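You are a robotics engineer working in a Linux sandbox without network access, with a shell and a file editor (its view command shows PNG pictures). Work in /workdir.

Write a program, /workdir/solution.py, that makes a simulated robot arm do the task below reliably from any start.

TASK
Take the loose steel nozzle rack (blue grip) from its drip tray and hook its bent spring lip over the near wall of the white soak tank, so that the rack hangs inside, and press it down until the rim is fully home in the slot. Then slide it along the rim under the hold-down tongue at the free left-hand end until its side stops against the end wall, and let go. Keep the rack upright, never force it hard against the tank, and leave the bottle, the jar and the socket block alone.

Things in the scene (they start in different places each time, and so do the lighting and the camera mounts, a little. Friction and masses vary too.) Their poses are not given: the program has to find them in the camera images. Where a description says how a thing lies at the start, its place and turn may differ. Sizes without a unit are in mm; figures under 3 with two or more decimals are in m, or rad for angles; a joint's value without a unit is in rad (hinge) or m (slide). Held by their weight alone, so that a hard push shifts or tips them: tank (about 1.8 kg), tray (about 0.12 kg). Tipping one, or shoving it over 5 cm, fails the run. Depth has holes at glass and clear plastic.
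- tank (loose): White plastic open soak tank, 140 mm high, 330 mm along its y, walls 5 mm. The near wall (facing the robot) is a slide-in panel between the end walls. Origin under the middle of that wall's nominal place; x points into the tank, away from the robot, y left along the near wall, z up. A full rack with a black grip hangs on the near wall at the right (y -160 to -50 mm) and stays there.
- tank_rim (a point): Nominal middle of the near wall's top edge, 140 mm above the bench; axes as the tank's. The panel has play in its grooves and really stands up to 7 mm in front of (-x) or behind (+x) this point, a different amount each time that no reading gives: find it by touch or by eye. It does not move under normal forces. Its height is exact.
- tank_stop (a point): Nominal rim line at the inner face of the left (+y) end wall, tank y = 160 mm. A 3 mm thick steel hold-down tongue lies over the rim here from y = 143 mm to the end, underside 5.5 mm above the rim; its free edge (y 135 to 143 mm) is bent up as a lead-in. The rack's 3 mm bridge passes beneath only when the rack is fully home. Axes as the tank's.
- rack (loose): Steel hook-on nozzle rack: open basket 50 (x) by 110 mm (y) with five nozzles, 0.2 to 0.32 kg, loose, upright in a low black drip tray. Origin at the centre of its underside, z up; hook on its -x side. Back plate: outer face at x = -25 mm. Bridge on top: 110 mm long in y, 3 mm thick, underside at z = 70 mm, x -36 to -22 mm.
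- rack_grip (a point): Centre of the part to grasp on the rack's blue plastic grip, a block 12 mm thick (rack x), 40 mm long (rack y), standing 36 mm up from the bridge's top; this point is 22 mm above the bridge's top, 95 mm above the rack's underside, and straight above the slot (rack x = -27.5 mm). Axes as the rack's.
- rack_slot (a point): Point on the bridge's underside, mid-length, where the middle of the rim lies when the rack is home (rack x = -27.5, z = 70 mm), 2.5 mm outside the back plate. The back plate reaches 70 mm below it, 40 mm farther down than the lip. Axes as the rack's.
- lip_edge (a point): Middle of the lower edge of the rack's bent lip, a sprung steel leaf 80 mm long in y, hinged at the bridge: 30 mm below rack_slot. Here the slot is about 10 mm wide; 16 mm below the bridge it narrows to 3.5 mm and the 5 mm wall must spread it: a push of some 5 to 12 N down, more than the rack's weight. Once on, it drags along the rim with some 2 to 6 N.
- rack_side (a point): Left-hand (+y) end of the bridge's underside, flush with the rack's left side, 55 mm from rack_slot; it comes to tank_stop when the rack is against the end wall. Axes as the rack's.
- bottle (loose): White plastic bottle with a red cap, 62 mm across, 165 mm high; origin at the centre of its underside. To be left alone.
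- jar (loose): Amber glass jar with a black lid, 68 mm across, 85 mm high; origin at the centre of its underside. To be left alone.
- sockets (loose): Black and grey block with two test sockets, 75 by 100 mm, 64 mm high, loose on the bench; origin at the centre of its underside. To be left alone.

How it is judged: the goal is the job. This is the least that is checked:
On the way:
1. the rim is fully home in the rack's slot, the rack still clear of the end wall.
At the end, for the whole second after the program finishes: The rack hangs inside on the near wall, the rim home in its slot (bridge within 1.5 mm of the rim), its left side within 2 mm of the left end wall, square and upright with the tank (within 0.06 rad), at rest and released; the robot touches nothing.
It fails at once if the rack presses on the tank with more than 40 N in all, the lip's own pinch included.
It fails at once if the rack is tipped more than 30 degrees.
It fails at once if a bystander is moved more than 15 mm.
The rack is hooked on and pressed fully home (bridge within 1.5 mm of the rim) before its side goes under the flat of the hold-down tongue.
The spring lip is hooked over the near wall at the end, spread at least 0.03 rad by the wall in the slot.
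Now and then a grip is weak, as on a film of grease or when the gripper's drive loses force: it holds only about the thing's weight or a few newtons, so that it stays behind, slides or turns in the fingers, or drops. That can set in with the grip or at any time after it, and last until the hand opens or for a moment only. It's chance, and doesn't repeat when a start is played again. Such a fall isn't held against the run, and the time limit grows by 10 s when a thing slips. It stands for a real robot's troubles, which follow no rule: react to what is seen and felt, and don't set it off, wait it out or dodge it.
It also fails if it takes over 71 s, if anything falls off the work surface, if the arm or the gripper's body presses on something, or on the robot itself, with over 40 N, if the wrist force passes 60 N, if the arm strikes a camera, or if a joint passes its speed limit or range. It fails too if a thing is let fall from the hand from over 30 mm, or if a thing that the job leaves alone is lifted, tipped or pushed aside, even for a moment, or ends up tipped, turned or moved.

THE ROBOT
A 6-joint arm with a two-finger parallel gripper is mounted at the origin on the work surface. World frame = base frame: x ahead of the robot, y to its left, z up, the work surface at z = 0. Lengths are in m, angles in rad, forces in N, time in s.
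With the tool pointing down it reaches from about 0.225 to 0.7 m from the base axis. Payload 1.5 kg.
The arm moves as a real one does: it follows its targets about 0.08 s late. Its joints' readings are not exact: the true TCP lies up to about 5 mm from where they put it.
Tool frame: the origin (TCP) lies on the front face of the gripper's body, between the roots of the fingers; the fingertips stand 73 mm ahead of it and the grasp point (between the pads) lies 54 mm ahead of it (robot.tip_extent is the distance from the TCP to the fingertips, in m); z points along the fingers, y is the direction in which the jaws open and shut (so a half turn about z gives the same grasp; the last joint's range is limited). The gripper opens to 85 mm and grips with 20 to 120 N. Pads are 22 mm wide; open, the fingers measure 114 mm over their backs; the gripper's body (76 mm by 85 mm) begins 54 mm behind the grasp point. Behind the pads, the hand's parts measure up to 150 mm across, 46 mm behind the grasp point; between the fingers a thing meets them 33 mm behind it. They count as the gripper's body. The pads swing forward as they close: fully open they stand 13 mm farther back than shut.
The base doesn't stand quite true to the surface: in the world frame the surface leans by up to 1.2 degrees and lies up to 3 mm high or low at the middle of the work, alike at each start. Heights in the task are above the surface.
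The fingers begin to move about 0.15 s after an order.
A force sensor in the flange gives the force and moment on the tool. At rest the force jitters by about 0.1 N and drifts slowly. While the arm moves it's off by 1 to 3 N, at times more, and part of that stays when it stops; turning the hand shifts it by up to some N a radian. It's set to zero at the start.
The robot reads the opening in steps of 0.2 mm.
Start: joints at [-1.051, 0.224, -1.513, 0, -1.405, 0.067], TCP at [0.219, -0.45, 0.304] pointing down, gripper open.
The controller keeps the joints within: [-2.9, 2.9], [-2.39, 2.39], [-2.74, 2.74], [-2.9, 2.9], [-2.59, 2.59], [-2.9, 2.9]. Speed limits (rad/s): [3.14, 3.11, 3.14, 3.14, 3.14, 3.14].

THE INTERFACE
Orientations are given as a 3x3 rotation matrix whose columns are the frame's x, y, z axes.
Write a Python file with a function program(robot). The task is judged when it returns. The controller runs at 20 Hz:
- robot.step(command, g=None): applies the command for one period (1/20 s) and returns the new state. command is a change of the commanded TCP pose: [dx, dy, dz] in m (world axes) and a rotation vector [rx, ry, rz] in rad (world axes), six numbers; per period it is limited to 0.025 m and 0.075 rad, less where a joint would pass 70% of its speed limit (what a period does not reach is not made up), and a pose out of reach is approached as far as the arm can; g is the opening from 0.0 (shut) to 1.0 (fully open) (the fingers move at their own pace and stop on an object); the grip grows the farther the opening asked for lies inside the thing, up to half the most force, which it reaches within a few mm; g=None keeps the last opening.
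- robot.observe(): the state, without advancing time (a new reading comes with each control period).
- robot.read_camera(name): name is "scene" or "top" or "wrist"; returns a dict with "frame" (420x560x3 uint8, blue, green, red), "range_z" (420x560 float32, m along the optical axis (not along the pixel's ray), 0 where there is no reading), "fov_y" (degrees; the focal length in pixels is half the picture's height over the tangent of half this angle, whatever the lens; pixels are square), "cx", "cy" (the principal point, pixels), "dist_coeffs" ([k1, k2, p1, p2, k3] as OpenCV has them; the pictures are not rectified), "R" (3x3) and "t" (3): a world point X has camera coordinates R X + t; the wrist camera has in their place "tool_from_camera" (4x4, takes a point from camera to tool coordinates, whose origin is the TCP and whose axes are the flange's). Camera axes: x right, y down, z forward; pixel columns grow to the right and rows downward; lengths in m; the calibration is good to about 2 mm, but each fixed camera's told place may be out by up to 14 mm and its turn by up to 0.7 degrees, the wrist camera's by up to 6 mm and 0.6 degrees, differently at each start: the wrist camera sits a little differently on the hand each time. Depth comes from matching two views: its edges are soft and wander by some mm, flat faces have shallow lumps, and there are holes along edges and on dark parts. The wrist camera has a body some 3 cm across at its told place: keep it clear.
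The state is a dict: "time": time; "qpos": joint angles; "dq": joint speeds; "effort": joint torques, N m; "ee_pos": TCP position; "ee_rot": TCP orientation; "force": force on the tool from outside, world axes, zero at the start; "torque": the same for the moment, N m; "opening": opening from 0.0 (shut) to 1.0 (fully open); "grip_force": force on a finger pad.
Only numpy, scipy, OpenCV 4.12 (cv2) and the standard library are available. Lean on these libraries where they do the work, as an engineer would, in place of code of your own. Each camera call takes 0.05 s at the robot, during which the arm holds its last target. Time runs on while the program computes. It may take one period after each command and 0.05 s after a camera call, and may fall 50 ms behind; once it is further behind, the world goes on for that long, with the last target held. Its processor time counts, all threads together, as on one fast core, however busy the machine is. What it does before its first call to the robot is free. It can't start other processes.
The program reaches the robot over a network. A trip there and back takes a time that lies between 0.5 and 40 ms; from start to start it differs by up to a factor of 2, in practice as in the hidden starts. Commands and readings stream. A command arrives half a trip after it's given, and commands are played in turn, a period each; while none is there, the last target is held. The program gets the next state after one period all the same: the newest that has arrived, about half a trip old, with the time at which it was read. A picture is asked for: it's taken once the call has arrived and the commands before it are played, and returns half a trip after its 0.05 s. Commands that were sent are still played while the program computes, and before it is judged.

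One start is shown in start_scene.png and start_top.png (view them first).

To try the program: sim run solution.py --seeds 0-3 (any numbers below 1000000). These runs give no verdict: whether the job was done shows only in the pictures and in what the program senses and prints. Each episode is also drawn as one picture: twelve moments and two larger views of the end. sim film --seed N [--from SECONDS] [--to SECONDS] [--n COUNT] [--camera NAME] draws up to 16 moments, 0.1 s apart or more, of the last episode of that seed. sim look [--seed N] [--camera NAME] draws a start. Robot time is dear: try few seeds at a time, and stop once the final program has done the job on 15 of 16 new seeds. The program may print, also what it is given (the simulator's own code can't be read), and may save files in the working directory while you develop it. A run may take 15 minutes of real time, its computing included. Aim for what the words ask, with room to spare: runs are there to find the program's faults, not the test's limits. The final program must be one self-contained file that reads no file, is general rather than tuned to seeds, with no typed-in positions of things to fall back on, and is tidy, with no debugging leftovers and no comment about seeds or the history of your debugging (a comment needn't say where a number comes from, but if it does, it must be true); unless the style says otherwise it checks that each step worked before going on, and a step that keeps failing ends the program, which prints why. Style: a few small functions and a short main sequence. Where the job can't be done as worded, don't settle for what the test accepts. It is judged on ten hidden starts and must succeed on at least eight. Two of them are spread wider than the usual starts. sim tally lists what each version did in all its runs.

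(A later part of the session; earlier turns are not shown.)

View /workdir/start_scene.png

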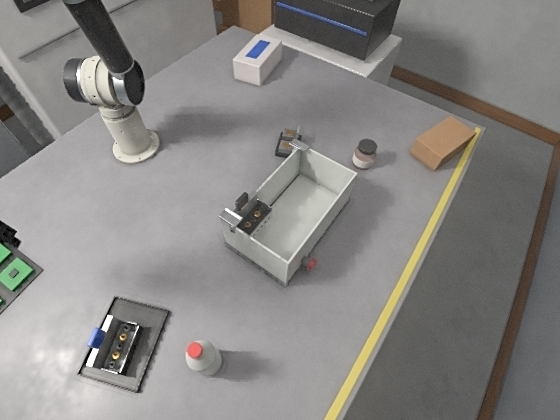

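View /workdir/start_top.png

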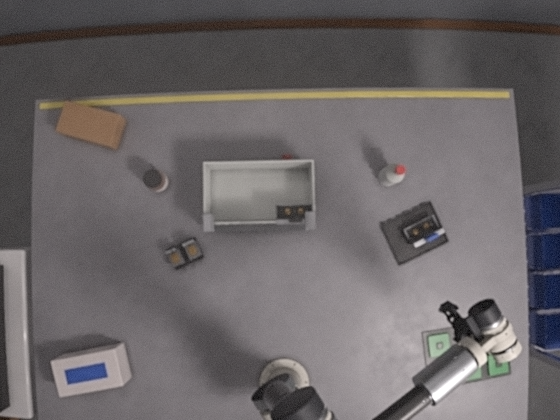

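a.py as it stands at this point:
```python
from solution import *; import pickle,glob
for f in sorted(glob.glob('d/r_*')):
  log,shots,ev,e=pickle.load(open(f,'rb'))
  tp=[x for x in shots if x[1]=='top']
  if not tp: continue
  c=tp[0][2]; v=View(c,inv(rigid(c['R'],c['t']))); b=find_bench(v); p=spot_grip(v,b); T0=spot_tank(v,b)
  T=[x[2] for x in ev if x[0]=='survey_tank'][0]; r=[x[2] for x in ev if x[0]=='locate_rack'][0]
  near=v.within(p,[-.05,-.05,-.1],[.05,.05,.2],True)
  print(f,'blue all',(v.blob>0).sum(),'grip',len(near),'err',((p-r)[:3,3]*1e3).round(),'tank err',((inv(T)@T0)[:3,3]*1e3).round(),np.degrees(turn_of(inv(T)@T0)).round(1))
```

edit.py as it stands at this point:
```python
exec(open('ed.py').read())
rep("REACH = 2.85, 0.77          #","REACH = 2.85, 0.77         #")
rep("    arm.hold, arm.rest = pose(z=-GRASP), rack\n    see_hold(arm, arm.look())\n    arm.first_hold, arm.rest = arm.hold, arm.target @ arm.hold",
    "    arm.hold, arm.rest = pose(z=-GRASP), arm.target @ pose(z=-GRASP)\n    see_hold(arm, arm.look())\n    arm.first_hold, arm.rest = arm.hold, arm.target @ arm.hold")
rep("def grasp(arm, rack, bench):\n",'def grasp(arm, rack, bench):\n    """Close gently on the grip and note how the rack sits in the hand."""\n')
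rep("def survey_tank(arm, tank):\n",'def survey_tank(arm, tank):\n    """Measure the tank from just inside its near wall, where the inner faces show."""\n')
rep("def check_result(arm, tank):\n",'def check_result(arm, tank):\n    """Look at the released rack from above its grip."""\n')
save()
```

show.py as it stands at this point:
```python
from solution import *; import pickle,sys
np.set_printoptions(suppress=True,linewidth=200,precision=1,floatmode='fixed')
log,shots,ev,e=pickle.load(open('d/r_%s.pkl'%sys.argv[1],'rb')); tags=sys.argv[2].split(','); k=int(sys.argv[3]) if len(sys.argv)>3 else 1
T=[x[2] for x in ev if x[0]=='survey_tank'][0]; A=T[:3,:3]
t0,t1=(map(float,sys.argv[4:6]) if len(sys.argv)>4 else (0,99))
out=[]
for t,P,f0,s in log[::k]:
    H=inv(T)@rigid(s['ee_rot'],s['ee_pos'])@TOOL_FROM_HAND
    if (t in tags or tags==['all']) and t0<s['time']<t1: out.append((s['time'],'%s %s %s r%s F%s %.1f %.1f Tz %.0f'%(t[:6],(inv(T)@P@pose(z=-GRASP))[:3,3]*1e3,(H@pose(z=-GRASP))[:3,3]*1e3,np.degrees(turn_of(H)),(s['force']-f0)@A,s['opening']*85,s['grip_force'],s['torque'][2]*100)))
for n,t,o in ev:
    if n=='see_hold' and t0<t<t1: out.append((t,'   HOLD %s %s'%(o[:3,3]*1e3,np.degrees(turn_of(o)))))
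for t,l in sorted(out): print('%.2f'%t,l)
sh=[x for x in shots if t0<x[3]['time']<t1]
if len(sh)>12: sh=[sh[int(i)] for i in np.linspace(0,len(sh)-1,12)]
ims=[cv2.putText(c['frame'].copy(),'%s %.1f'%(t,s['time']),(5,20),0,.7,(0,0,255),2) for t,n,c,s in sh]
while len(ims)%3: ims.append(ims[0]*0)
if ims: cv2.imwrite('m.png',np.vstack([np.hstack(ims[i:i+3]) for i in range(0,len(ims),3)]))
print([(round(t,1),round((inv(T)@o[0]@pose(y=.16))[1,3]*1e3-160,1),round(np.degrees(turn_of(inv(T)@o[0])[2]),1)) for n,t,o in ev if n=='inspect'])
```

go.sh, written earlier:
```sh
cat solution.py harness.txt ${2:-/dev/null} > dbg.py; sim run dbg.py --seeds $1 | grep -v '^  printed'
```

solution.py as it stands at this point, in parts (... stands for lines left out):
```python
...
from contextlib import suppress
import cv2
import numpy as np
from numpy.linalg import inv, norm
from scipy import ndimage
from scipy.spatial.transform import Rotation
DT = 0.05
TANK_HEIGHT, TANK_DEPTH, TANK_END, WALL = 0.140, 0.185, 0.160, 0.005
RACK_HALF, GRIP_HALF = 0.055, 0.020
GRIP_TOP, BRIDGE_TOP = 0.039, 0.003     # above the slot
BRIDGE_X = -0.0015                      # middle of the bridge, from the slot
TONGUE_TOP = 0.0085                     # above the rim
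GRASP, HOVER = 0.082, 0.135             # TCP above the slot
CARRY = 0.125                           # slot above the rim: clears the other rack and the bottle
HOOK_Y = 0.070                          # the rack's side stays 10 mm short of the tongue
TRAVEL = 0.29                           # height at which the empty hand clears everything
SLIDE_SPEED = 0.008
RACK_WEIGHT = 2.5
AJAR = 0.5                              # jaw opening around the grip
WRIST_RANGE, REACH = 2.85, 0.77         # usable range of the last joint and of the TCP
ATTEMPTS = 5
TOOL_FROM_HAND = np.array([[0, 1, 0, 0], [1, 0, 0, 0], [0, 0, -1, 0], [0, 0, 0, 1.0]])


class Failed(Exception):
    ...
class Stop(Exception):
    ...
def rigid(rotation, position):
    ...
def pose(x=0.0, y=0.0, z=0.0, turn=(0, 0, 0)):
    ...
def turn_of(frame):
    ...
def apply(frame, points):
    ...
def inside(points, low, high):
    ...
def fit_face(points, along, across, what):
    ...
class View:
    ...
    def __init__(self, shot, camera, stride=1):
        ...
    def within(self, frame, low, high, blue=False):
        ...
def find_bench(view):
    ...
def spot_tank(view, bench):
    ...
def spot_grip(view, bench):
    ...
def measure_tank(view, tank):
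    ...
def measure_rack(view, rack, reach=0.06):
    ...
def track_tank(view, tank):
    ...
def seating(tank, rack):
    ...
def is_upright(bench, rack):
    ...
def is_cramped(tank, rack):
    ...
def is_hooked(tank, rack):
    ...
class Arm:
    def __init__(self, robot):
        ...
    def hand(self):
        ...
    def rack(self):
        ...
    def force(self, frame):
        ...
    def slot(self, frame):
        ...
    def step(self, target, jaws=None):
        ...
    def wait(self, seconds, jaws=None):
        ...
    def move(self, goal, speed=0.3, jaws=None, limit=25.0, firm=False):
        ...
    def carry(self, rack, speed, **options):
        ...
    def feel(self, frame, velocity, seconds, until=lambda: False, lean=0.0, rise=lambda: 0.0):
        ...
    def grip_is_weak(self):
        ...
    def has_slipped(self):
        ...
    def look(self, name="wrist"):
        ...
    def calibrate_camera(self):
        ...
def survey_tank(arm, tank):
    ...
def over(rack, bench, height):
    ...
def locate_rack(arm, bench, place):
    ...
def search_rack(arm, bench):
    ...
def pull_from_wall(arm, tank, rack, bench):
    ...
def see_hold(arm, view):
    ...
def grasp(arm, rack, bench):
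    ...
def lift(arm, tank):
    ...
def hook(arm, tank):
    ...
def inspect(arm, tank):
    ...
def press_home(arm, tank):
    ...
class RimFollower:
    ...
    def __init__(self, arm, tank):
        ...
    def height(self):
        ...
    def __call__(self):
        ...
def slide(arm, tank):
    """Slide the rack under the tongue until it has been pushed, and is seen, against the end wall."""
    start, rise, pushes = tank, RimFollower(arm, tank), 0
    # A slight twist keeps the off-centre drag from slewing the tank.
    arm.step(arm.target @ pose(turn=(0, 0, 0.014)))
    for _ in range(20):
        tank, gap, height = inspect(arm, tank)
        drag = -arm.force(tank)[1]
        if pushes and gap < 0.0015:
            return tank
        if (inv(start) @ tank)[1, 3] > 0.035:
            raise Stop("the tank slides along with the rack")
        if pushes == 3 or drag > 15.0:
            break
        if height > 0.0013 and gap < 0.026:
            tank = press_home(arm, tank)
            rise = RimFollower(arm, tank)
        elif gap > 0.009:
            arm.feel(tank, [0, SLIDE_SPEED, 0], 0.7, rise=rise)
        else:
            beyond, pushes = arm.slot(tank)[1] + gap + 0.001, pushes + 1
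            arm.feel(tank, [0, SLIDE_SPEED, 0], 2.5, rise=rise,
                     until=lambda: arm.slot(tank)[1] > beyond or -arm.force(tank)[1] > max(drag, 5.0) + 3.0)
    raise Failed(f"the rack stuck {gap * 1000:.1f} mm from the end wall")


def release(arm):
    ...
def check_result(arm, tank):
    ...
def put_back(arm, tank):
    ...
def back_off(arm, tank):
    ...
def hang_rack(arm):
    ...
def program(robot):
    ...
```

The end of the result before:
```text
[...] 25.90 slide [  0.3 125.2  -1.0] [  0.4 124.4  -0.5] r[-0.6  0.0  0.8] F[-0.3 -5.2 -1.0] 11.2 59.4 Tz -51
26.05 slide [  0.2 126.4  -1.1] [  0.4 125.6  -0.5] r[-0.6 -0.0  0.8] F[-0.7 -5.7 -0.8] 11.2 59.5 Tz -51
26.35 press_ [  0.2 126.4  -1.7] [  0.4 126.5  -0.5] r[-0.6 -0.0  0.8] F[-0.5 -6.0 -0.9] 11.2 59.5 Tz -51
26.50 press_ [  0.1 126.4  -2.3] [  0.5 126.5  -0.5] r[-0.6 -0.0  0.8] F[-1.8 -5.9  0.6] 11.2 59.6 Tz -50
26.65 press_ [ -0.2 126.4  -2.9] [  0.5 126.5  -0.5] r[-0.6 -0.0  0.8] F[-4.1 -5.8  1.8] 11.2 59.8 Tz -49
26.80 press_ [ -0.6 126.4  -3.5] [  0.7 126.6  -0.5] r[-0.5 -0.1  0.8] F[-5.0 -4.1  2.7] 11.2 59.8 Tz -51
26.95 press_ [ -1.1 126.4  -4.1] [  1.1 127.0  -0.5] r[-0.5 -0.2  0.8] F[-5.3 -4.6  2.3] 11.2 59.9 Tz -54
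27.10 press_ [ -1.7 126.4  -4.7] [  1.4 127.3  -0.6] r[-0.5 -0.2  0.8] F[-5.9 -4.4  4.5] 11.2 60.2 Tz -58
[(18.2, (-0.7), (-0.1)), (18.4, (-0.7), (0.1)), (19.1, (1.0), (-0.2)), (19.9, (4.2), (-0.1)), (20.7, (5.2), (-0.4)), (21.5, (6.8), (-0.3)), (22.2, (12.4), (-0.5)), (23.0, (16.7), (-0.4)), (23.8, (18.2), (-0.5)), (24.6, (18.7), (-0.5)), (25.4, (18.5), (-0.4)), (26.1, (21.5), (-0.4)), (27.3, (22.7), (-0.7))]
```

```bash
cd /workdir; cat > a.py <<'E'
from solution import *; import pickle,glob
np.set_printoptions(suppress=True,linewidth=200,precision=2)
for k in '2239 2715 1473 9598 6136 6688 1837 9620 5465 8403 3713 2878 6111'.split():
  log,shots,ev,e=pickle.load(open('d/r_%s.pkl'%k,'rb')); T=[x[2] for x in ev if x[0]=='survey_tank'][0]; A=T[:3,:3]
  ins=[(t,(inv(T)@o[0]@pose(y=.16))[1,3]*1e3,o[1]*1e3) for n,t,o in ev if n=='inspect']
  f0=np.mean([s['force'] for *_,s in log[-4:]],0); q0=np.mean([s['torque'] for *_,s in log[-4:]],0)
  print(k)
  for a,b in zip(ins,ins[1:]):
    L=[np.r_[(s['force']-f0)@A,((s['torque']-q0)@A)[2]] for t,_,_,s in log if t=='slide' and a[0]+.1<s['time']<b[0]]
    dt,dg=b[1]-a[1],a[2]-b[2]
    if len(L)>3 and dt+dg>3.5 and b[2]>2: print('   F,Tz',np.mean(L,0),'tank %.1f rack %.1f'%(dt,dg),'<<<' if dt>dg else '')
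E
python3 a.py
```

```text
2239
   F,Tz [-2.39 -3.74 -1.84 -0.37] tank 2.7 rack 6.7 
   F,Tz [-1.41 -4.95  3.71 -0.46] tank 0.7 rack 3.9 
   F,Tz [-0.06 -5.78  0.58 -0.55] tank 5.9 rack -0.1 <<<
   F,Tz [ 1.45 -5.59  3.14 -0.49] tank 3.8 rack 0.4 <<<
   F,Tz [ 0.2  -5.57  0.97 -0.49] tank 1.2 rack 4.5 
   F,Tz [-1.11 -4.64 -0.77 -0.41] tank 0.4 rack 6.8 
   F,Tz [-3.11 -3.73 -1.02 -0.33] tank 1.0 rack 4.8 
2715
   F,Tz [ 1.31 -5.38 -0.42 -0.37] tank 3.2 rack 3.8 
   F,Tz [-3.43 -3.29 -2.   -0.39] tank 1.1 rack 6.9 
   F,Tz [ 0.35 -5.85  1.25 -0.55] tank 1.5 rack 3.8 
   F,Tz [ 0.27 -5.37 -0.8  -0.55] tank 5.6 rack -0.3 <<<
   F,Tz [ 0.06 -6.26  2.07 -0.55] tank 4.3 rack 1.3 <<<
   F,Tz [-1.09 -4.39 -2.71 -0.49] tank 1.5 rack 4.6 
   F,Tz [ 0.18 -4.89 -1.85 -0.55] tank 0.5 rack 5.2 
   F,Tz [-0.41 -5.13 -0.34 -0.5 ] tank -0.2 rack 5.6 
1473
   F,Tz [-1.37 -3.34 -3.12 -0.3 ] tank 3.4 rack 5.4 
   F,Tz [-0.62 -5.13  3.55 -0.39] tank 2.8 rack 2.7 <<<
   F,Tz [ 1.77 -4.56  0.46 -0.33] tank 5.0 rack 0.7 <<<
   F,Tz [-1.16 -3.43 -2.44 -0.23] tank 0.2 rack 5.1 
   F,Tz [-2.9  -3.52 -0.71 -0.2 ] tank -0.2 rack 5.9 
   F,Tz [-2.18 -3.52 -2.52 -0.21] tank -0.3 rack 6.0 
   F,Tz [ 1.26 -5.09  1.28 -0.3 ] tank 4.0 rack 0.5 <<<
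9598
   F,Tz [ 1.27 -5.12 -1.09 -0.34] tank 4.5 rack 2.1 <<<
   F,Tz [ 0.88 -4.66 -1.57 -0.5 ] tank 4.4 rack 0.5 <<<
   F,Tz [ 0.67 -5.23  0.35 -0.47] tank 2.7 rack 1.7 <<<
   F,Tz [ 0.28 -5.59  0.79 -0.46] tank 0.3 rack 5.3 
   F,Tz [-0.12 -5.21  0.4  -0.45] tank 0.7 rack 4.9 
   F,Tz [-1.84 -4.5  -0.67 -0.38] tank -0.6 rack 6.7 
   F,Tz [-1.54 -4.89 -0.27 -0.4 ] tank 0.1 rack 5.6 
6136
   F,Tz [-1.   -1.75 -0.58 -0.12] tank 0.8 rack 3.3 
   F,Tz [ 1.96 -4.5   0.97 -0.29] tank 2.0 rack 2.6 
   F,Tz [-0.26 -3.53 -1.01 -0.33] tank 1.3 rack 5.9 
   F,Tz [-2.68 -4.11  1.24 -0.34] tank 1.6 rack 4.3 
   F,Tz [ 0.97 -5.94  5.73 -0.45] tank 3.6 rack 1.8 <<<
   F,Tz [ 0.03 -3.63 -0.36 -0.35] tank 3.8 rack 2.3 <<<
   F,Tz [-0.43 -4.43  1.48 -0.31] tank 0.7 rack 5.1 
   F,Tz [-0.4  -4.97  3.8  -0.32] tank 0.1 rack 4.9 
6688
   F,Tz [ 0.59 -3.02 -1.48 -0.36] tank 2.3 rack 5.2 
   F,Tz [-0.61 -5.89  6.74 -0.31] tank 1.2 rack 4.0 
   F,Tz [ 0.52 -4.34 -0.16 -0.39] tank 3.3 rack 3.1 <<<
   F,Tz [-0.82 -3.37 -2.3  -0.34] tank -0.0 rack 5.3 
   F,Tz [-0.47 -4.41  0.29 -0.35] tank 0.4 rack 5.3 
   F,Tz [-0.32 -4.25 -0.15 -0.36] tank 0.0 rack 5.7 
1837
   F,Tz [ 1.5  -6.26  3.07 -0.37] tank 3.3 rack 3.3 <<<
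   F,Tz [ 1.01 -6.03  2.55 -0.37] tank 0.1 rack 6.8 
   F,Tz [ 0.66 -5.83  2.55 -0.37] tank -0.0 rack 6.6 
   F,Tz [ 0.97 -5.87  2.9  -0.36] tank 0.5 rack 6.2 
   F,Tz [ 0.55 -5.57  3.04 -0.35] tank -0.1 rack 7.1 
9620
   F,Tz [ 1.48 -6.6   3.63 -0.36] tank 4.3 rack 2.2 <<<
   F,Tz [ 0.29 -5.87  2.59 -0.4 ] tank 0.8 rack 5.2 
   F,Tz [ 0.06 -5.8   2.37 -0.4 ] tank 0.1 rack 6.7 
   F,Tz [ 0.32 -5.83  2.29 -0.41] tank 0.2 rack 5.8 
   F,Tz [-0.48 -5.41  2.22 -0.39] tank 0.3 rack 6.3 
5465
   F,Tz [ 0.75 -4.74 -1.98 -0.54] tank 0.5 rack 8.0 
   F,Tz [-2.53 -4.3  -1.96 -0.39] tank 0.3 rack 5.0 
   F,Tz [-0.03 -4.95 -1.32 -0.49] tank -0.0 rack 5.8 
   F,Tz [-0.17 -5.37 -1.03 -0.49] tank 0.3 rack 5.4 
   F,Tz [ 0.51 -5.57 -1.19 -0.51] tank -0.0 rack 5.5 
8403
   F,Tz [ 0.44 -3.51 -0.88 -0.35] tank 2.9 rack 6.3 
   F,Tz [-1.49 -4.15  0.39 -0.32] tank 0.0 rack 5.7 
   F,Tz [-0.57 -3.88  0.09 -0.32] tank -0.4 rack 6.0 
   F,Tz [ 1.67 -4.71  0.64 -0.38] tank 1.0 rack 4.4 
   F,Tz [ 0.64 -4.53  1.09 -0.36] tank 0.4 rack 5.2 
3713
2878
6111
   F,Tz [ 0.68 -3.65 -1.96 -0.32] tank 3.8 rack 7.6 
   F,Tz [-0.99 -3.89 -1.37 -0.35] tank 0.9 rack 5.8 
   F,Tz [-1.95 -4.21  1.43 -0.33] tank 0.1 rack 7.1 
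   F,Tz [-1.74 -4.57  1.83 -0.33] tank -0.0 rack 6.9
```

```bash
cd /workdir; cat > edit.py <<'E'
exec(open('ed.py').read())
rep("0.7, rise=rise)","0.7, lean=SLIDE_LEAN, rise=rise)")
rep("2.5, rise=rise,","2.5, lean=SLIDE_LEAN, rise=rise,")
rep("SLIDE_SPEED = 0.008\n","SLIDE_SPEED = 0.008\nSLIDE_LEAN = -2.0                       # eases the back plate off the wall, which lessens the drag\n")
rep("(0, 0, 0.014)))","(0, 0, 0.010)))")
save()
E
python3 edit.py; sh go.sh 30,31,34,7
```

```text
seed 30: ran (28.05 s, 0.23 s of it while the program computed)
  peaks (forces smoothed over 0.04 s; joint_speed as a share of its limit): {'wrist_N': 11.39, 'joint_speed': 0.28}
    Done: the rack hangs 0.6 mm from the end wall, 0.5 mm above the rim, 0.010 rad askew
    key 2715 cam [-0.7  3.7  1.3] tank [442.7 -41.6 135.3] [-0.7 -0.1  2.6] rack (array([ 355.9, -395.2,   73.6]), array([-0.3, -0.2, -9.1]))
      hook min [-0.4 -0.7 -4.4] med [ 1.2  0.1 -2. ] max [ 4.5  0.9 -0.6]  press_home min [-3.  -6.6 -1.4] med [-0.8  0.   1.8] max [3.6 0.9 7.9]  slide min [-5.  -8.9 -3.7] med [-1.2 -4.5 -1.4] max [4.  0.8 8.3]
      gap [34.2 34.5 34.3 26.  21.4 16.8 12.5  6.7  1.   0.9] 
      hgt [0.2 0.2 0.3 0.9 0.6 0.1 0.2 0.6 0.3 0.1] tank moved 7.8
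seed 31: ran (27.47 s, 0.2 s of it while the program computed)
  peaks (forces smoothed over 0.04 s; joint_speed as a share of its limit): {'wrist_N': 9.11, 'joint_speed': 0.26}
    Done: the rack hangs 0.4 mm from the end wall, 0.5 mm above the rim, 0.010 rad askew
    key 1387 cam [-4.7 -2.7 -1. ] tank [441.4 -45.9 134.6] [-1.1 -0.8 -1.2] rack (array([493.1, 410.9,  59.9]), array([-1.4, -0.6, 14.6]))
      hook min [-0.4 -1.2 -3.8] med [ 1.1 -0.1 -2.5] max [ 4.4  0.7 -1.3]  press_home min [-2.6 -4.1 -2.2] med [-1.  -0.3  0.3] max [3.3 2.2 7.8]  slide min [-4.4 -5.4 -3.8] med [-2.  -3.6 -0.4] max [3.3 2.5 8.7]
      gap [34.3 34.5 34.1 28.4 22.9 16.6 11.6  6.6  0.4  0.7] 
      hgt [0.6 0.5 0.6 0.7 0.5 0.7 0.7 0.8 0.5 0.5] tank moved 7.8
seed 34: ran (27.2 s, 0.23 s of it while the program computed)
  peaks (forces smoothed over 0.04 s; joint_speed as a share of its limit): {'wrist_N': 11.28, 'joint_speed': 0.25}
    Done: the rack hangs -0.0 mm from the end wall, 0.2 mm above the rim, 0.004 rad askew
    key 2550 cam [ 2.2  3.8 -1.8] tank [462.6 -11.7 134.7] [-1.2 -0.6  4.5] rack (array([480.7, 322.5,  61.4]), array([-1.1, -0.5, 10.7]))
      hook min [-0.9 -1.3 -4.2] med [ 1.3  0.5 -2.2] max [ 4.3  1.4 -0.3]  press_home min [-2.2 -4.6 -1.7] med [-0.9  0.9  1.9] max [3.5 1.7 7.8]  slide min [-5.  -7.4 -4.2] med [-1.5 -3.2 -1. ] max [2.5 0.6 8.5]
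      gap [34.7 34.6 34.5 25.8 20.2 16.2 13.3  8.6  0.6  0.7] 
      hgt [ 0.   0.1  1.   0.3  0.3  0.   0.2  0.1  0.3 -0. ] tank moved 8.9
seed 7: ran (26.73 s, 0.25 s of it while the program computed)
  peaks (forces smoothed over 0.04 s; joint_speed as a share of its limit): {'wrist_N': 9.8, 'joint_speed': 0.25}
    Done: the rack hangs 0.3 mm from the end wall, 0.6 mm above the rim, 0.011 rad askew
    key 9575 cam [ 1.3  0.3 -1.5] tank [489.6 -78.7 137.1] [-1.3 -0.9 -7.8] rack (array([436.1, 295. ,  62.8]), array([ -1.7,  -1.3, -11.8]))
      hook min [-0.6 -0.8 -4.5] med [ 1.6 -0.1 -2.5] max [ 4.8  0.5 -0.3]  press_home min [-3.3 -6.2 -2.5] med [-0.8  0.1  1.3] max [2.4 2.1 8.5]  slide min [-4.4 -6.1 -5.9] med [-2.1 -4.5  0.3] max [4.3 2.7 8.9]
      gap [34.9 35.2 35.1 25.8 21.9 16.2 10.3  3.7  0.4  0.4] 
      hgt [0.6 0.6 1.  0.7 0.6 0.5 0.7 0.5 0.5 0.7] tank moved 5.6
seed 7 drawn, picture: /workdir/pics/film_47_7.png
seed 30 drawn, picture: /workdir/pics/film_47_30.png
seed 31 drawn, picture: /workdir/pics/film_47_31.png
seed 34 drawn, picture: /workdir/pics/film_47_34.png
4 run
```

```bash
cd /workdir; md5sum solution.py; sim run solution.py --seeds 100-107 | grep -v 'printed:'
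```

```text
8b9f211cd50a704cadff8c946615b1ac  solution.py
seed 100: ran (27.83 s, 0.14 s of it while the program computed)
  peaks (forces smoothed over 0.04 s; joint_speed as a share of its limit): {'wrist_N': 13.93, 'joint_speed': 0.24}
    Done: the rack hangs 0.9 mm from the end wall, 0.2 mm above the rim, 0.005 rad askew
seed 101: ran (28.45 s, 0.16 s of it while the program computed)
  peaks (forces smoothed over 0.04 s; joint_speed as a share of its limit): {'wrist_N': 11.52, 'joint_speed': 0.22}
    Done: the rack hangs -0.1 mm from the end wall, 0.2 mm above the rim, 0.009 rad askew
seed 102: ran (26.41 s, 0.15 s of it while the program computed)
  peaks (forces smoothed over 0.04 s; joint_speed as a share of its limit): {'wrist_N': 8.88, 'joint_speed': 0.23}
    Done: the rack hangs 0.4 mm from the end wall, 0.3 mm above the rim, 0.003 rad askew
seed 103: ran (29.73 s, 0.17 s of it while the program computed)
  peaks (forces smoothed over 0.04 s; joint_speed as a share of its limit): {'wrist_N': 13.89, 'joint_speed': 0.5}
    Done: the rack hangs -1.0 mm from the end wall, 0.2 mm above the rim, 0.005 rad askew
seed 104: ran (34.65 s, 0.17 s of it while the program computed)
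  peaks (forces smoothed over 0.04 s; joint_speed as a share of its limit): {'wrist_N': 11.79, 'joint_speed': 0.31}
    Attempt 1: the grip gave way on the rim
    Done: the rack hangs 1.0 mm from the end wall, 0.6 mm above the rim, 0.014 rad askew
seed 105: ran (27.88 s, 0.13 s of it while the program computed)
  peaks (forces smoothed over 0.04 s; joint_speed as a share of its limit): {'wrist_N': 11.17, 'joint_speed': 0.26}
    Done: the rack hangs 0.7 mm from the end wall, 0.1 mm above the rim, 0.002 rad askew
seed 106: ran (26.62 s, 0.15 s of it while the program computed)
  peaks (forces smoothed over 0.04 s; joint_speed as a share of its limit): {'wrist_N': 12.26, 'joint_speed': 0.37}
    Done: the rack hangs 0.1 mm from the end wall, -0.0 mm above the rim, 0.002 rad askew
seed 107: ran (30.0 s, 0.16 s of it while the program computed)
  peaks (forces smoothed over 0.04 s; joint_speed as a share of its limit): {'wrist_N': 13.17, 'joint_speed': 0.35}
    Done: the rack hangs 1.3 mm from the end wall, 0.2 mm above the rim, 0.007 rad askew
seed 100 drawn, picture: /workdir/pics/film_55_100.png
seed 101 drawn, picture: /workdir/pics/film_55_101.png
seed 102 drawn, picture: /workdir/pics/film_55_102.png
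seed 103 drawn, picture: /workdir/pics/film_55_103.png
seed 104 drawn, picture: /workdir/pics/film_55_104.png
seed 105 drawn, picture: /workdir/pics/film_55_105.png
seed 106 drawn, picture: /workdir/pics/film_55_106.png
seed 107 drawn, picture: /workdir/pics/film_55_107.png
8 run
```

```bash
cd /workdir; sim run solution.py --seeds 108-115 | grep -v 'printed:\|drawn'; python3 -c "
import cv2,glob,numpy as np
ims=[]
for s in range(100,116):
    im=cv2.imread(sorted(glob.glob(f'pics/film_*_{s}.png'))[-1]); w=cv2.resize(im[800:1040,190:430],(225,225)); t=cv2.resize(im[760:1060,700:1130],(322,225)); ims.append(cv2.putText(np.hstack([w,t]),str(s),(3,20),0,.7,(0,0,255),2))
ims+=[ims[0]*0]*2
cv2.imwrite('m.png',np.vstack([np.hstack(ims[i:i+3]) for i in range(0,18,3)]))"; sim tally | tail -30
```

View /workdir/m.png

```text
seed 108: ran (27.19 s, 0.16 s of it while the program computed)
  peaks (forces smoothed over 0.04 s; joint_speed as a share of its limit): {'wrist_N': 9.17, 'joint_speed': 0.25}
    Done: the rack hangs -0.4 mm from the end wall, 0.3 mm above the rim, 0.011 rad askew
seed 109: ran (26.71 s, 0.17 s of it while the program computed)
  peaks (forces smoothed over 0.04 s; joint_speed as a share of its limit): {'wrist_N': 8.64, 'joint_speed': 0.24}
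    Done: the rack hangs -0.3 mm from the end wall, 0.2 mm above the rim, 0.003 rad askew
seed 110: ran (28.51 s, 0.15 s of it while the program computed)
  peaks (forces smoothed over 0.04 s; joint_speed as a share of its limit): {'wrist_N': 13.6, 'joint_speed': 0.26}
    Done: the rack hangs 0.5 mm from the end wall, 0.5 mm above the rim, 0.015 rad askew
seed 111: ran (39.63 s, 0.14 s of it while the program computed)
  peaks (forces smoothed over 0.04 s; joint_speed as a share of its limit): {'wrist_N': 11.16, 'joint_speed': 0.35}
    Attempt 1: the grip went weak
    Done: the rack hangs 0.3 mm from the end wall, 0.0 mm above the rim, 0.003 rad askew
seed 112: ran (27.41 s, 0.13 s of it while the program computed)
  peaks (forces smoothed over 0.04 s; joint_speed as a share of its limit): {'wrist_N': 11.79, 'joint_speed': 0.29}
    Done: the rack hangs 0.6 mm from the end wall, 0.2 mm above the rim, 0.007 rad askew
seed 113: ran (27.46 s, 0.15 s of it while the program computed)
  peaks (forces smoothed over 0.04 s; joint_speed as a share of its limit): {'wrist_N': 11.5, 'joint_speed': 0.23}
    Done: the rack hangs 1.4 mm from the end wall, 0.4 mm above the rim, 0.011 rad askew
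seed 114: ran (26.77 s, 0.16 s of it while the program computed)
  peaks (forces smoothed over 0.04 s; joint_speed as a share of its limit): {'wrist_N': 11.17, 'joint_speed': 0.25}
    Done: the rack hangs 0.3 mm from the end wall, 0.4 mm above the rim, 0.011 rad askew
seed 115: ran (28.31 s, 0.15 s of it while the program computed)
  peaks (forces smoothed over 0.04 s; joint_speed as a share of its limit): {'wrist_N': 12.56, 'joint_speed': 0.25}
    Done: the rack hangs -0.7 mm from the end wall, -0.1 mm above the rim, 0.008 rad askew
8 run
versions 1-7: 25 runs
version 8, dbg_a.py: 1 runs, on seeds 20; peak wrist force 11 N, highest fall 35 mm, largest shift of a thing to be left alone 9 mm
version 9, dbg_c.py: 1 runs, on seeds 22; peak wrist force 18 N, highest fall 12 mm, largest shift of a thing to be left alone 0 mm
version 10, dbg_d.py: 1 runs, on seeds 23; peak wrist force 12 N, highest fall 0 mm, largest shift of a thing to be left alone 0 mm
version 11, dbg_b.py: 1 runs, on seeds 21; peak wrist force 55 N, highest fall 167 mm, largest shift of a thing to be left alone 4 mm
version 12, dbg.py: 2 runs, on seeds 6-7; peak wrist force 13 N, highest fall 0 mm, largest shift of a thing to be left alone 0 mm
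version 13, dbg_b.py: 1 runs, on seeds 24; peak wrist force 58 N, highest fall 126 mm, largest shift of a thing to be left alone 0 mm
version 14, dbg_a.py: 1 runs, on seeds 22; peak wrist force 13 N, highest fall 0 mm, largest shift of a thing to be left alone 0 mm
version 15, dbg.py: 3 runs, on seeds 7,25-26; peak wrist force 42 N, highest fall 0 mm, largest shift of a thing to be left alone 0 mm
version 16, dbg_a.py: 1 runs, on seeds 24; peak wrist force 17 N, highest fall 152 mm, largest shift of a thing to be left alone 0 mm
version 17, dbg.py: 6 runs, on seeds 30-35; peak wrist force 16 N, highest fall 0 mm, largest shift of a thing to be left alone 0 mm
version 18, dbg.py: 4 runs, on seeds 7,30-31,34; peak wrist force 11 N, highest fall 0 mm, largest shift of a thing to be left alone 0 mm
version 19, solution.py as it stands: 16 runs, on seeds 100-115; peak wrist force 14 N, highest fall 0 mm, largest shift of a thing to be left alone 0 mm
```

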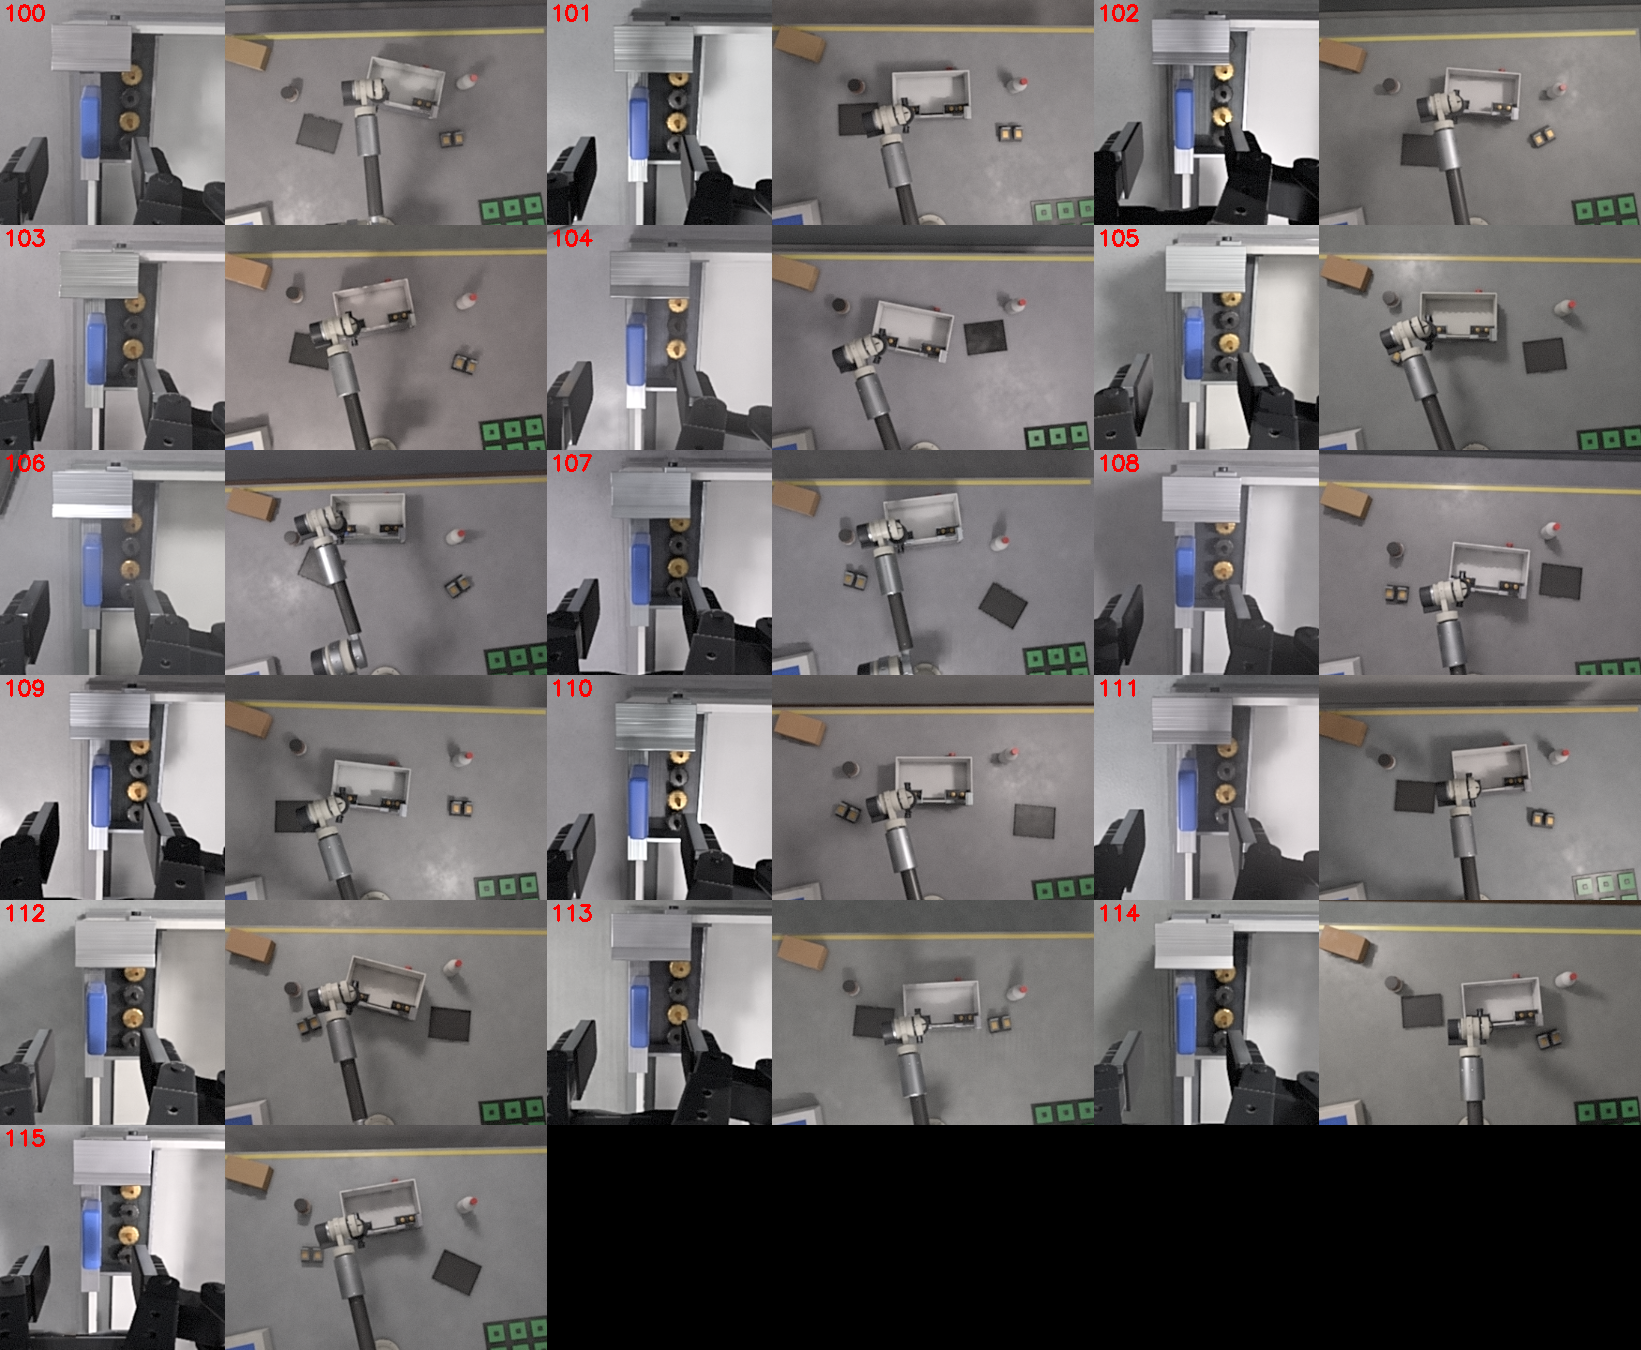

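```bash
cd /workdir; python3 show.py 9678 all 2 9.2 13 | cut -c1-125; python3 show.py 9678 none 1 5 20 >/dev/null; python3 - <<'E'
import pickle,cv2,numpy as np
sh=pickle.load(open('/workdir/d/r_9678.pkl','rb'))[1]
a=[x[2]['frame'] for x in sh if x[1]=='top'][0]; b=cv2.resize(cv2.imread('/workdir/pics/film_26_20.png')[675:,600:],(560,420))
cv2.imwrite('/workdir/m2.png',cv2.resize(np.vstack([i[130:330,110:460] for i in(a,b,cv2.absdiff(a,b)*3)]),None,fx=2.5,fy=2.5))
E
```

View /workdir/m2.png

```text
9.22    HOLD [  0.0   0.3 -81.7] [-0.2  0.0  0.0]
9.32 lift [-169.8  281.0  -41.4] [-169.9  280.6  -45.6] r[-0.1  0.0  2.0] F[ 0.1  0.3 -2.5] 11.2 58.4 Tz -15
9.43 lift [-169.8  280.6  -28.0] [-170.6  279.7  -41.4] r[-0.3  0.2  2.0] F[ 0.5 -0.0 -3.2] 11.2 58.4 Tz -15
9.53 lift [-169.8  280.1   -7.4] [-170.4  279.4  -27.4] r[-0.3  0.1  2.0] F[ 0.4 -1.0 -3.0] 11.2 58.4 Tz -15
9.62 lift [-169.8  279.4   18.3] [-169.9  279.2   -5.8] r[-0.2  0.0  2.0] F[ 0.5 -0.2 -0.3] 13.8 0.0 Tz -15
9.69    HOLD [  0.0  -0.0 -89.1] [-0.3  0.0  0.0]
9.76    HOLD [   0.0   -0.4 -137.2] [-0.3  0.0  0.0]
9.86  [-169.8  279.9   15.2] [-167.5  280.8   22.7] r[ 0.3 -0.5  2.0] F[ 0.1 -0.8 -0.2] 14.3 0.0 Tz -16
9.96  [-169.8  281.0    8.0] [-167.9  280.4   20.8] r[ 0.2 -0.3  2.0] F[ 0.1 -0.0  1.2] 14.3 0.0 Tz -15
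10.06  [-169.8  281.9    2.3] [-167.9  280.7   11.9] r[ 0.1 -0.3  2.1] F[ 0.7 -0.6  0.4] 10.9 0.0 Tz -15
10.16 releas [-169.7  281.9    1.9] [-169.0  280.5    3.8] r[-0.0 -0.0  2.0] F[-0.7  0.2 -1.4] 0.2 0.0 Tz -14
10.26 releas [-169.1  281.3    4.3] [-169.2  280.5    2.3] r[-0.1  0.0  2.0] F[ 0.9 -0.2  0.4] 0.0 0.0 Tz -14
10.36 releas [-168.5  280.7    6.8] [-169.2  280.5    2.3] r[-0.1  0.0  2.0] F[ 0.3 -0.0  0.1] 0.0 0.0 Tz -14
10.46 releas [-168.4  280.6    7.2] [-169.5  280.2    3.0] r[-0.1  0.1  2.0] F[ 0.3 -0.1  0.4] 0.0 0.0 Tz -15
10.56 releas [-168.4  280.6    7.2] [-169.9  279.7    4.3] r[-0.1  0.1  2.0] F[ 0.6 -0.2 -0.2] 0.0 0.0 Tz -15
10.66 releas [-168.4  280.6    7.2] [-169.6  280.0    5.5] r[-0.0  0.0  2.1] F[ 0.6  0.2 -0.1] 10.7 0.0 Tz -14
10.76 releas [-168.4  280.6    7.2] [-169.1  280.5    6.6] r[ 0.1 -0.1  2.1] F[ 0.2 -0.3  0.4] 25.7 0.0 Tz -15
10.86 releas [-168.4  280.6    7.2] [-168.9  280.7    7.1] r[ 0.1 -0.1  2.1] F[-0.2 -0.4  0.3] 40.6 0.0 Tz -16
10.96 releas [-168.4  280.5    9.8] [-168.9  280.7    7.5] r[ 0.1 -0.1  2.1] F[ 0.0 -0.3 -0.4] 42.5 0.0 Tz -15
11.06 releas [-168.4  280.3   17.2] [-169.1  280.3   10.2] r[ 0.0 -0.0  2.1] F[-0.5 -0.7 -0.8] 42.5 0.0 Tz -17
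11.16 releas [-168.4  280.0   27.8] [-169.0  280.2   18.0] r[ 0.0 -0.1  2.1] F[0.7 0.4 0.4] 42.5 0.0 Tz -14
11.26 releas [-168.4  279.7   39.6] [-168.7  280.2   29.4] r[ 0.1 -0.1  2.1] F[0.1 0.0 0.7] 42.5 0.0 Tz -16
11.36 releas [-168.4  279.4   50.2] [-168.4  280.0   41.6] r[ 0.1 -0.2  2.1] F[-0.3 -0.3  0.6] 42.5 0.0 Tz -15
11.46 releas [-168.4  279.2   57.6] [-168.0  279.6   52.3] r[ 0.2 -0.2  2.1] F[ 0.9 -0.9  0.2] 42.5 0.0 Tz -15
11.56 releas [-168.4  279.2   60.2] [-167.9  279.4   59.2] r[ 0.2 -0.2  2.0] F[ 0.8 -1.0  1.0] 42.5 0.0 Tz -15
11.66 releas [-168.4  279.2   60.2] [-168.0  279.2   61.4] r[ 0.2 -0.2  2.0] F[0.7 0.4 0.5] 42.5 0.0 Tz -14
11.76 releas [-168.4  279.2   60.2] [-168.0  279.2   61.3] r[ 0.1 -0.2  2.0] F[0.9 0.2 0.1] 42.5 0.0 Tz -13
11.86  [-168.4  279.1   61.2] [-168.0  279.2   61.3] r[ 0.1 -0.2  2.0] F[0.3 0.6 0.0] 42.5 0.0 Tz -14
11.96  [-168.4  279.0   68.4] [-168.7  278.4   61.8] r[ 0.0 -0.1  2.0] F[ 0.0  0.1 -0.4] 42.5 0.0 Tz -14
12.06  [-168.4  278.7   77.3] [-168.9  278.0   68.2] r[-0.1  0.0  2.1] F[-0.7 -0.3 -0.2] 53.2 0.0 Tz -16
12.16  [-168.4  278.6   81.3] [-168.1  278.6   78.3] r[ 0.1 -0.2  2.0] F[ 0.9 -0.1  0.0] 67.5 0.0 Tz -16
12.26  [-168.4  278.6   81.3] [-167.6  278.9   82.9] r[ 0.2 -0.3  2.0] F[-0.0 -0.4  0.6] 80.9 0.0 Tz -16
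12.36  [-168.4  278.6   81.3] [-167.8  278.8   82.9] r[ 0.2 -0.3  2.0] F[ 0.3 -0.9  0.0] 85.0 0.0 Tz -16
12.53 survey [-165.5  275.4   80.8] [-167.7  278.7   82.9] r[ 0.2 -0.3  2.1] F[ 0.3  0.2 -0.2] 85.0 0.0 Tz -16
12.63 survey [-157.1  265.9   79.5] [-164.7  275.4   82.8] r[ 0.2 -0.2  2.2] F[-0.7  0.6  0.1] 85.0 0.0 Tz -15
12.73 survey [-143.5  250.7   77.4] [-156.0  265.5   82.6] r[ 0.2 -0.2  2.1] F[-0.0 -0.7 -1.4] 85.0 0.0 Tz -15
12.83 survey [-125.4  230.6   74.6] [-142.6  249.6   82.1] r[ 0.2 -0.2  1.9] F[ 0.2 -0.2 -1.0] 85.0 0.0 Tz -15
12.93 survey [-104.0  206.6   71.2] [-125.3  228.6   78.9] r[ 0.2 -0.1  1.7] F[-0.0  0.6  1.5] 85.0 0.0 Tz -14
[(27.1, np.float64(-0.2), np.float64(0.0)), (27.2, np.float64(-0.2), np.float64(0.3)), (27.7, np.float64(1.2), np.float64(0.0
```

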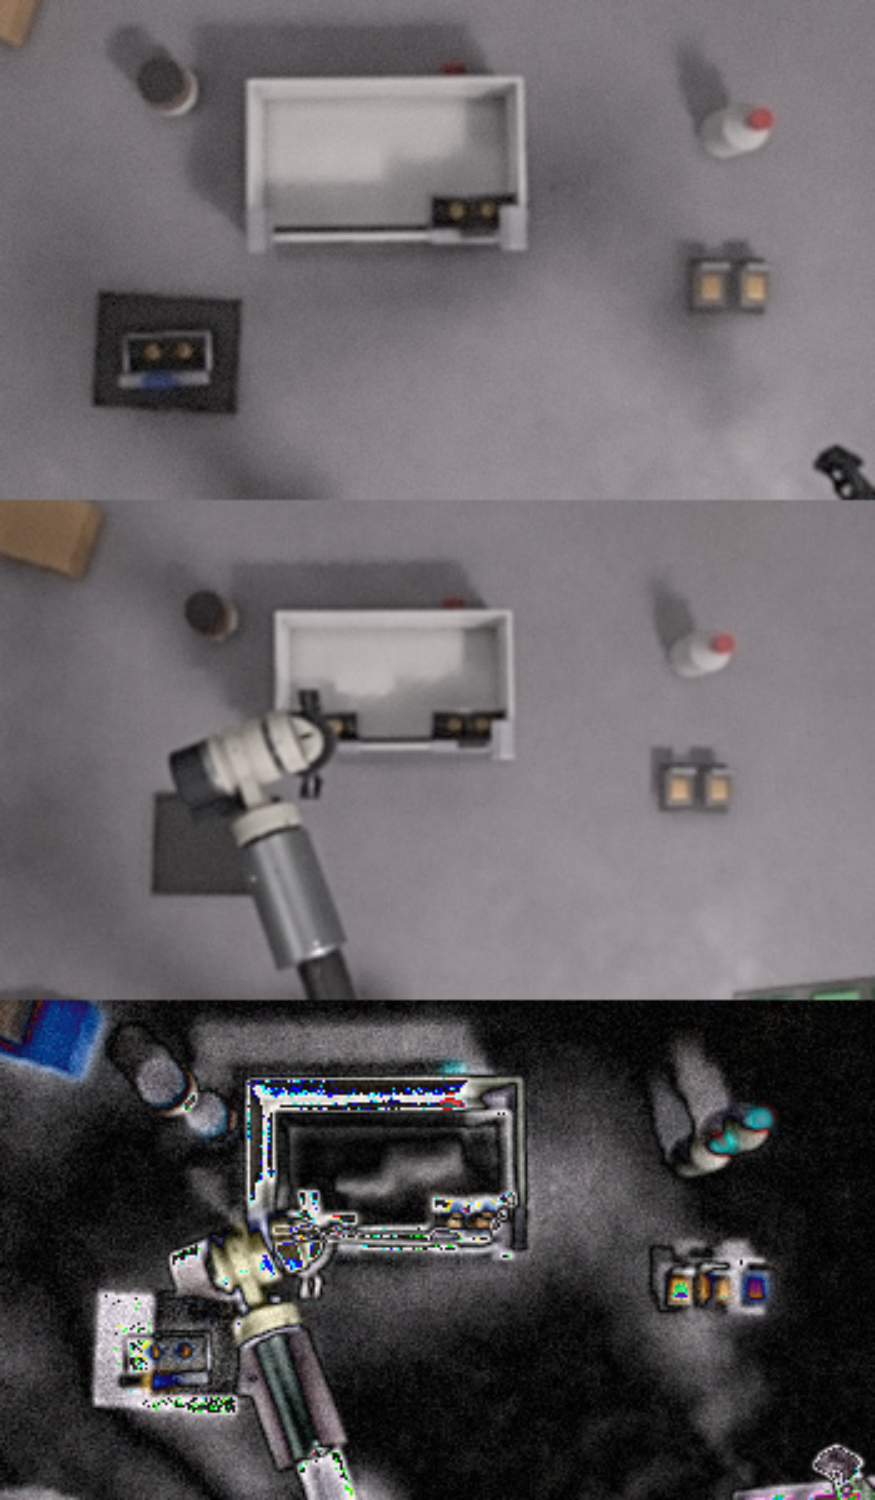

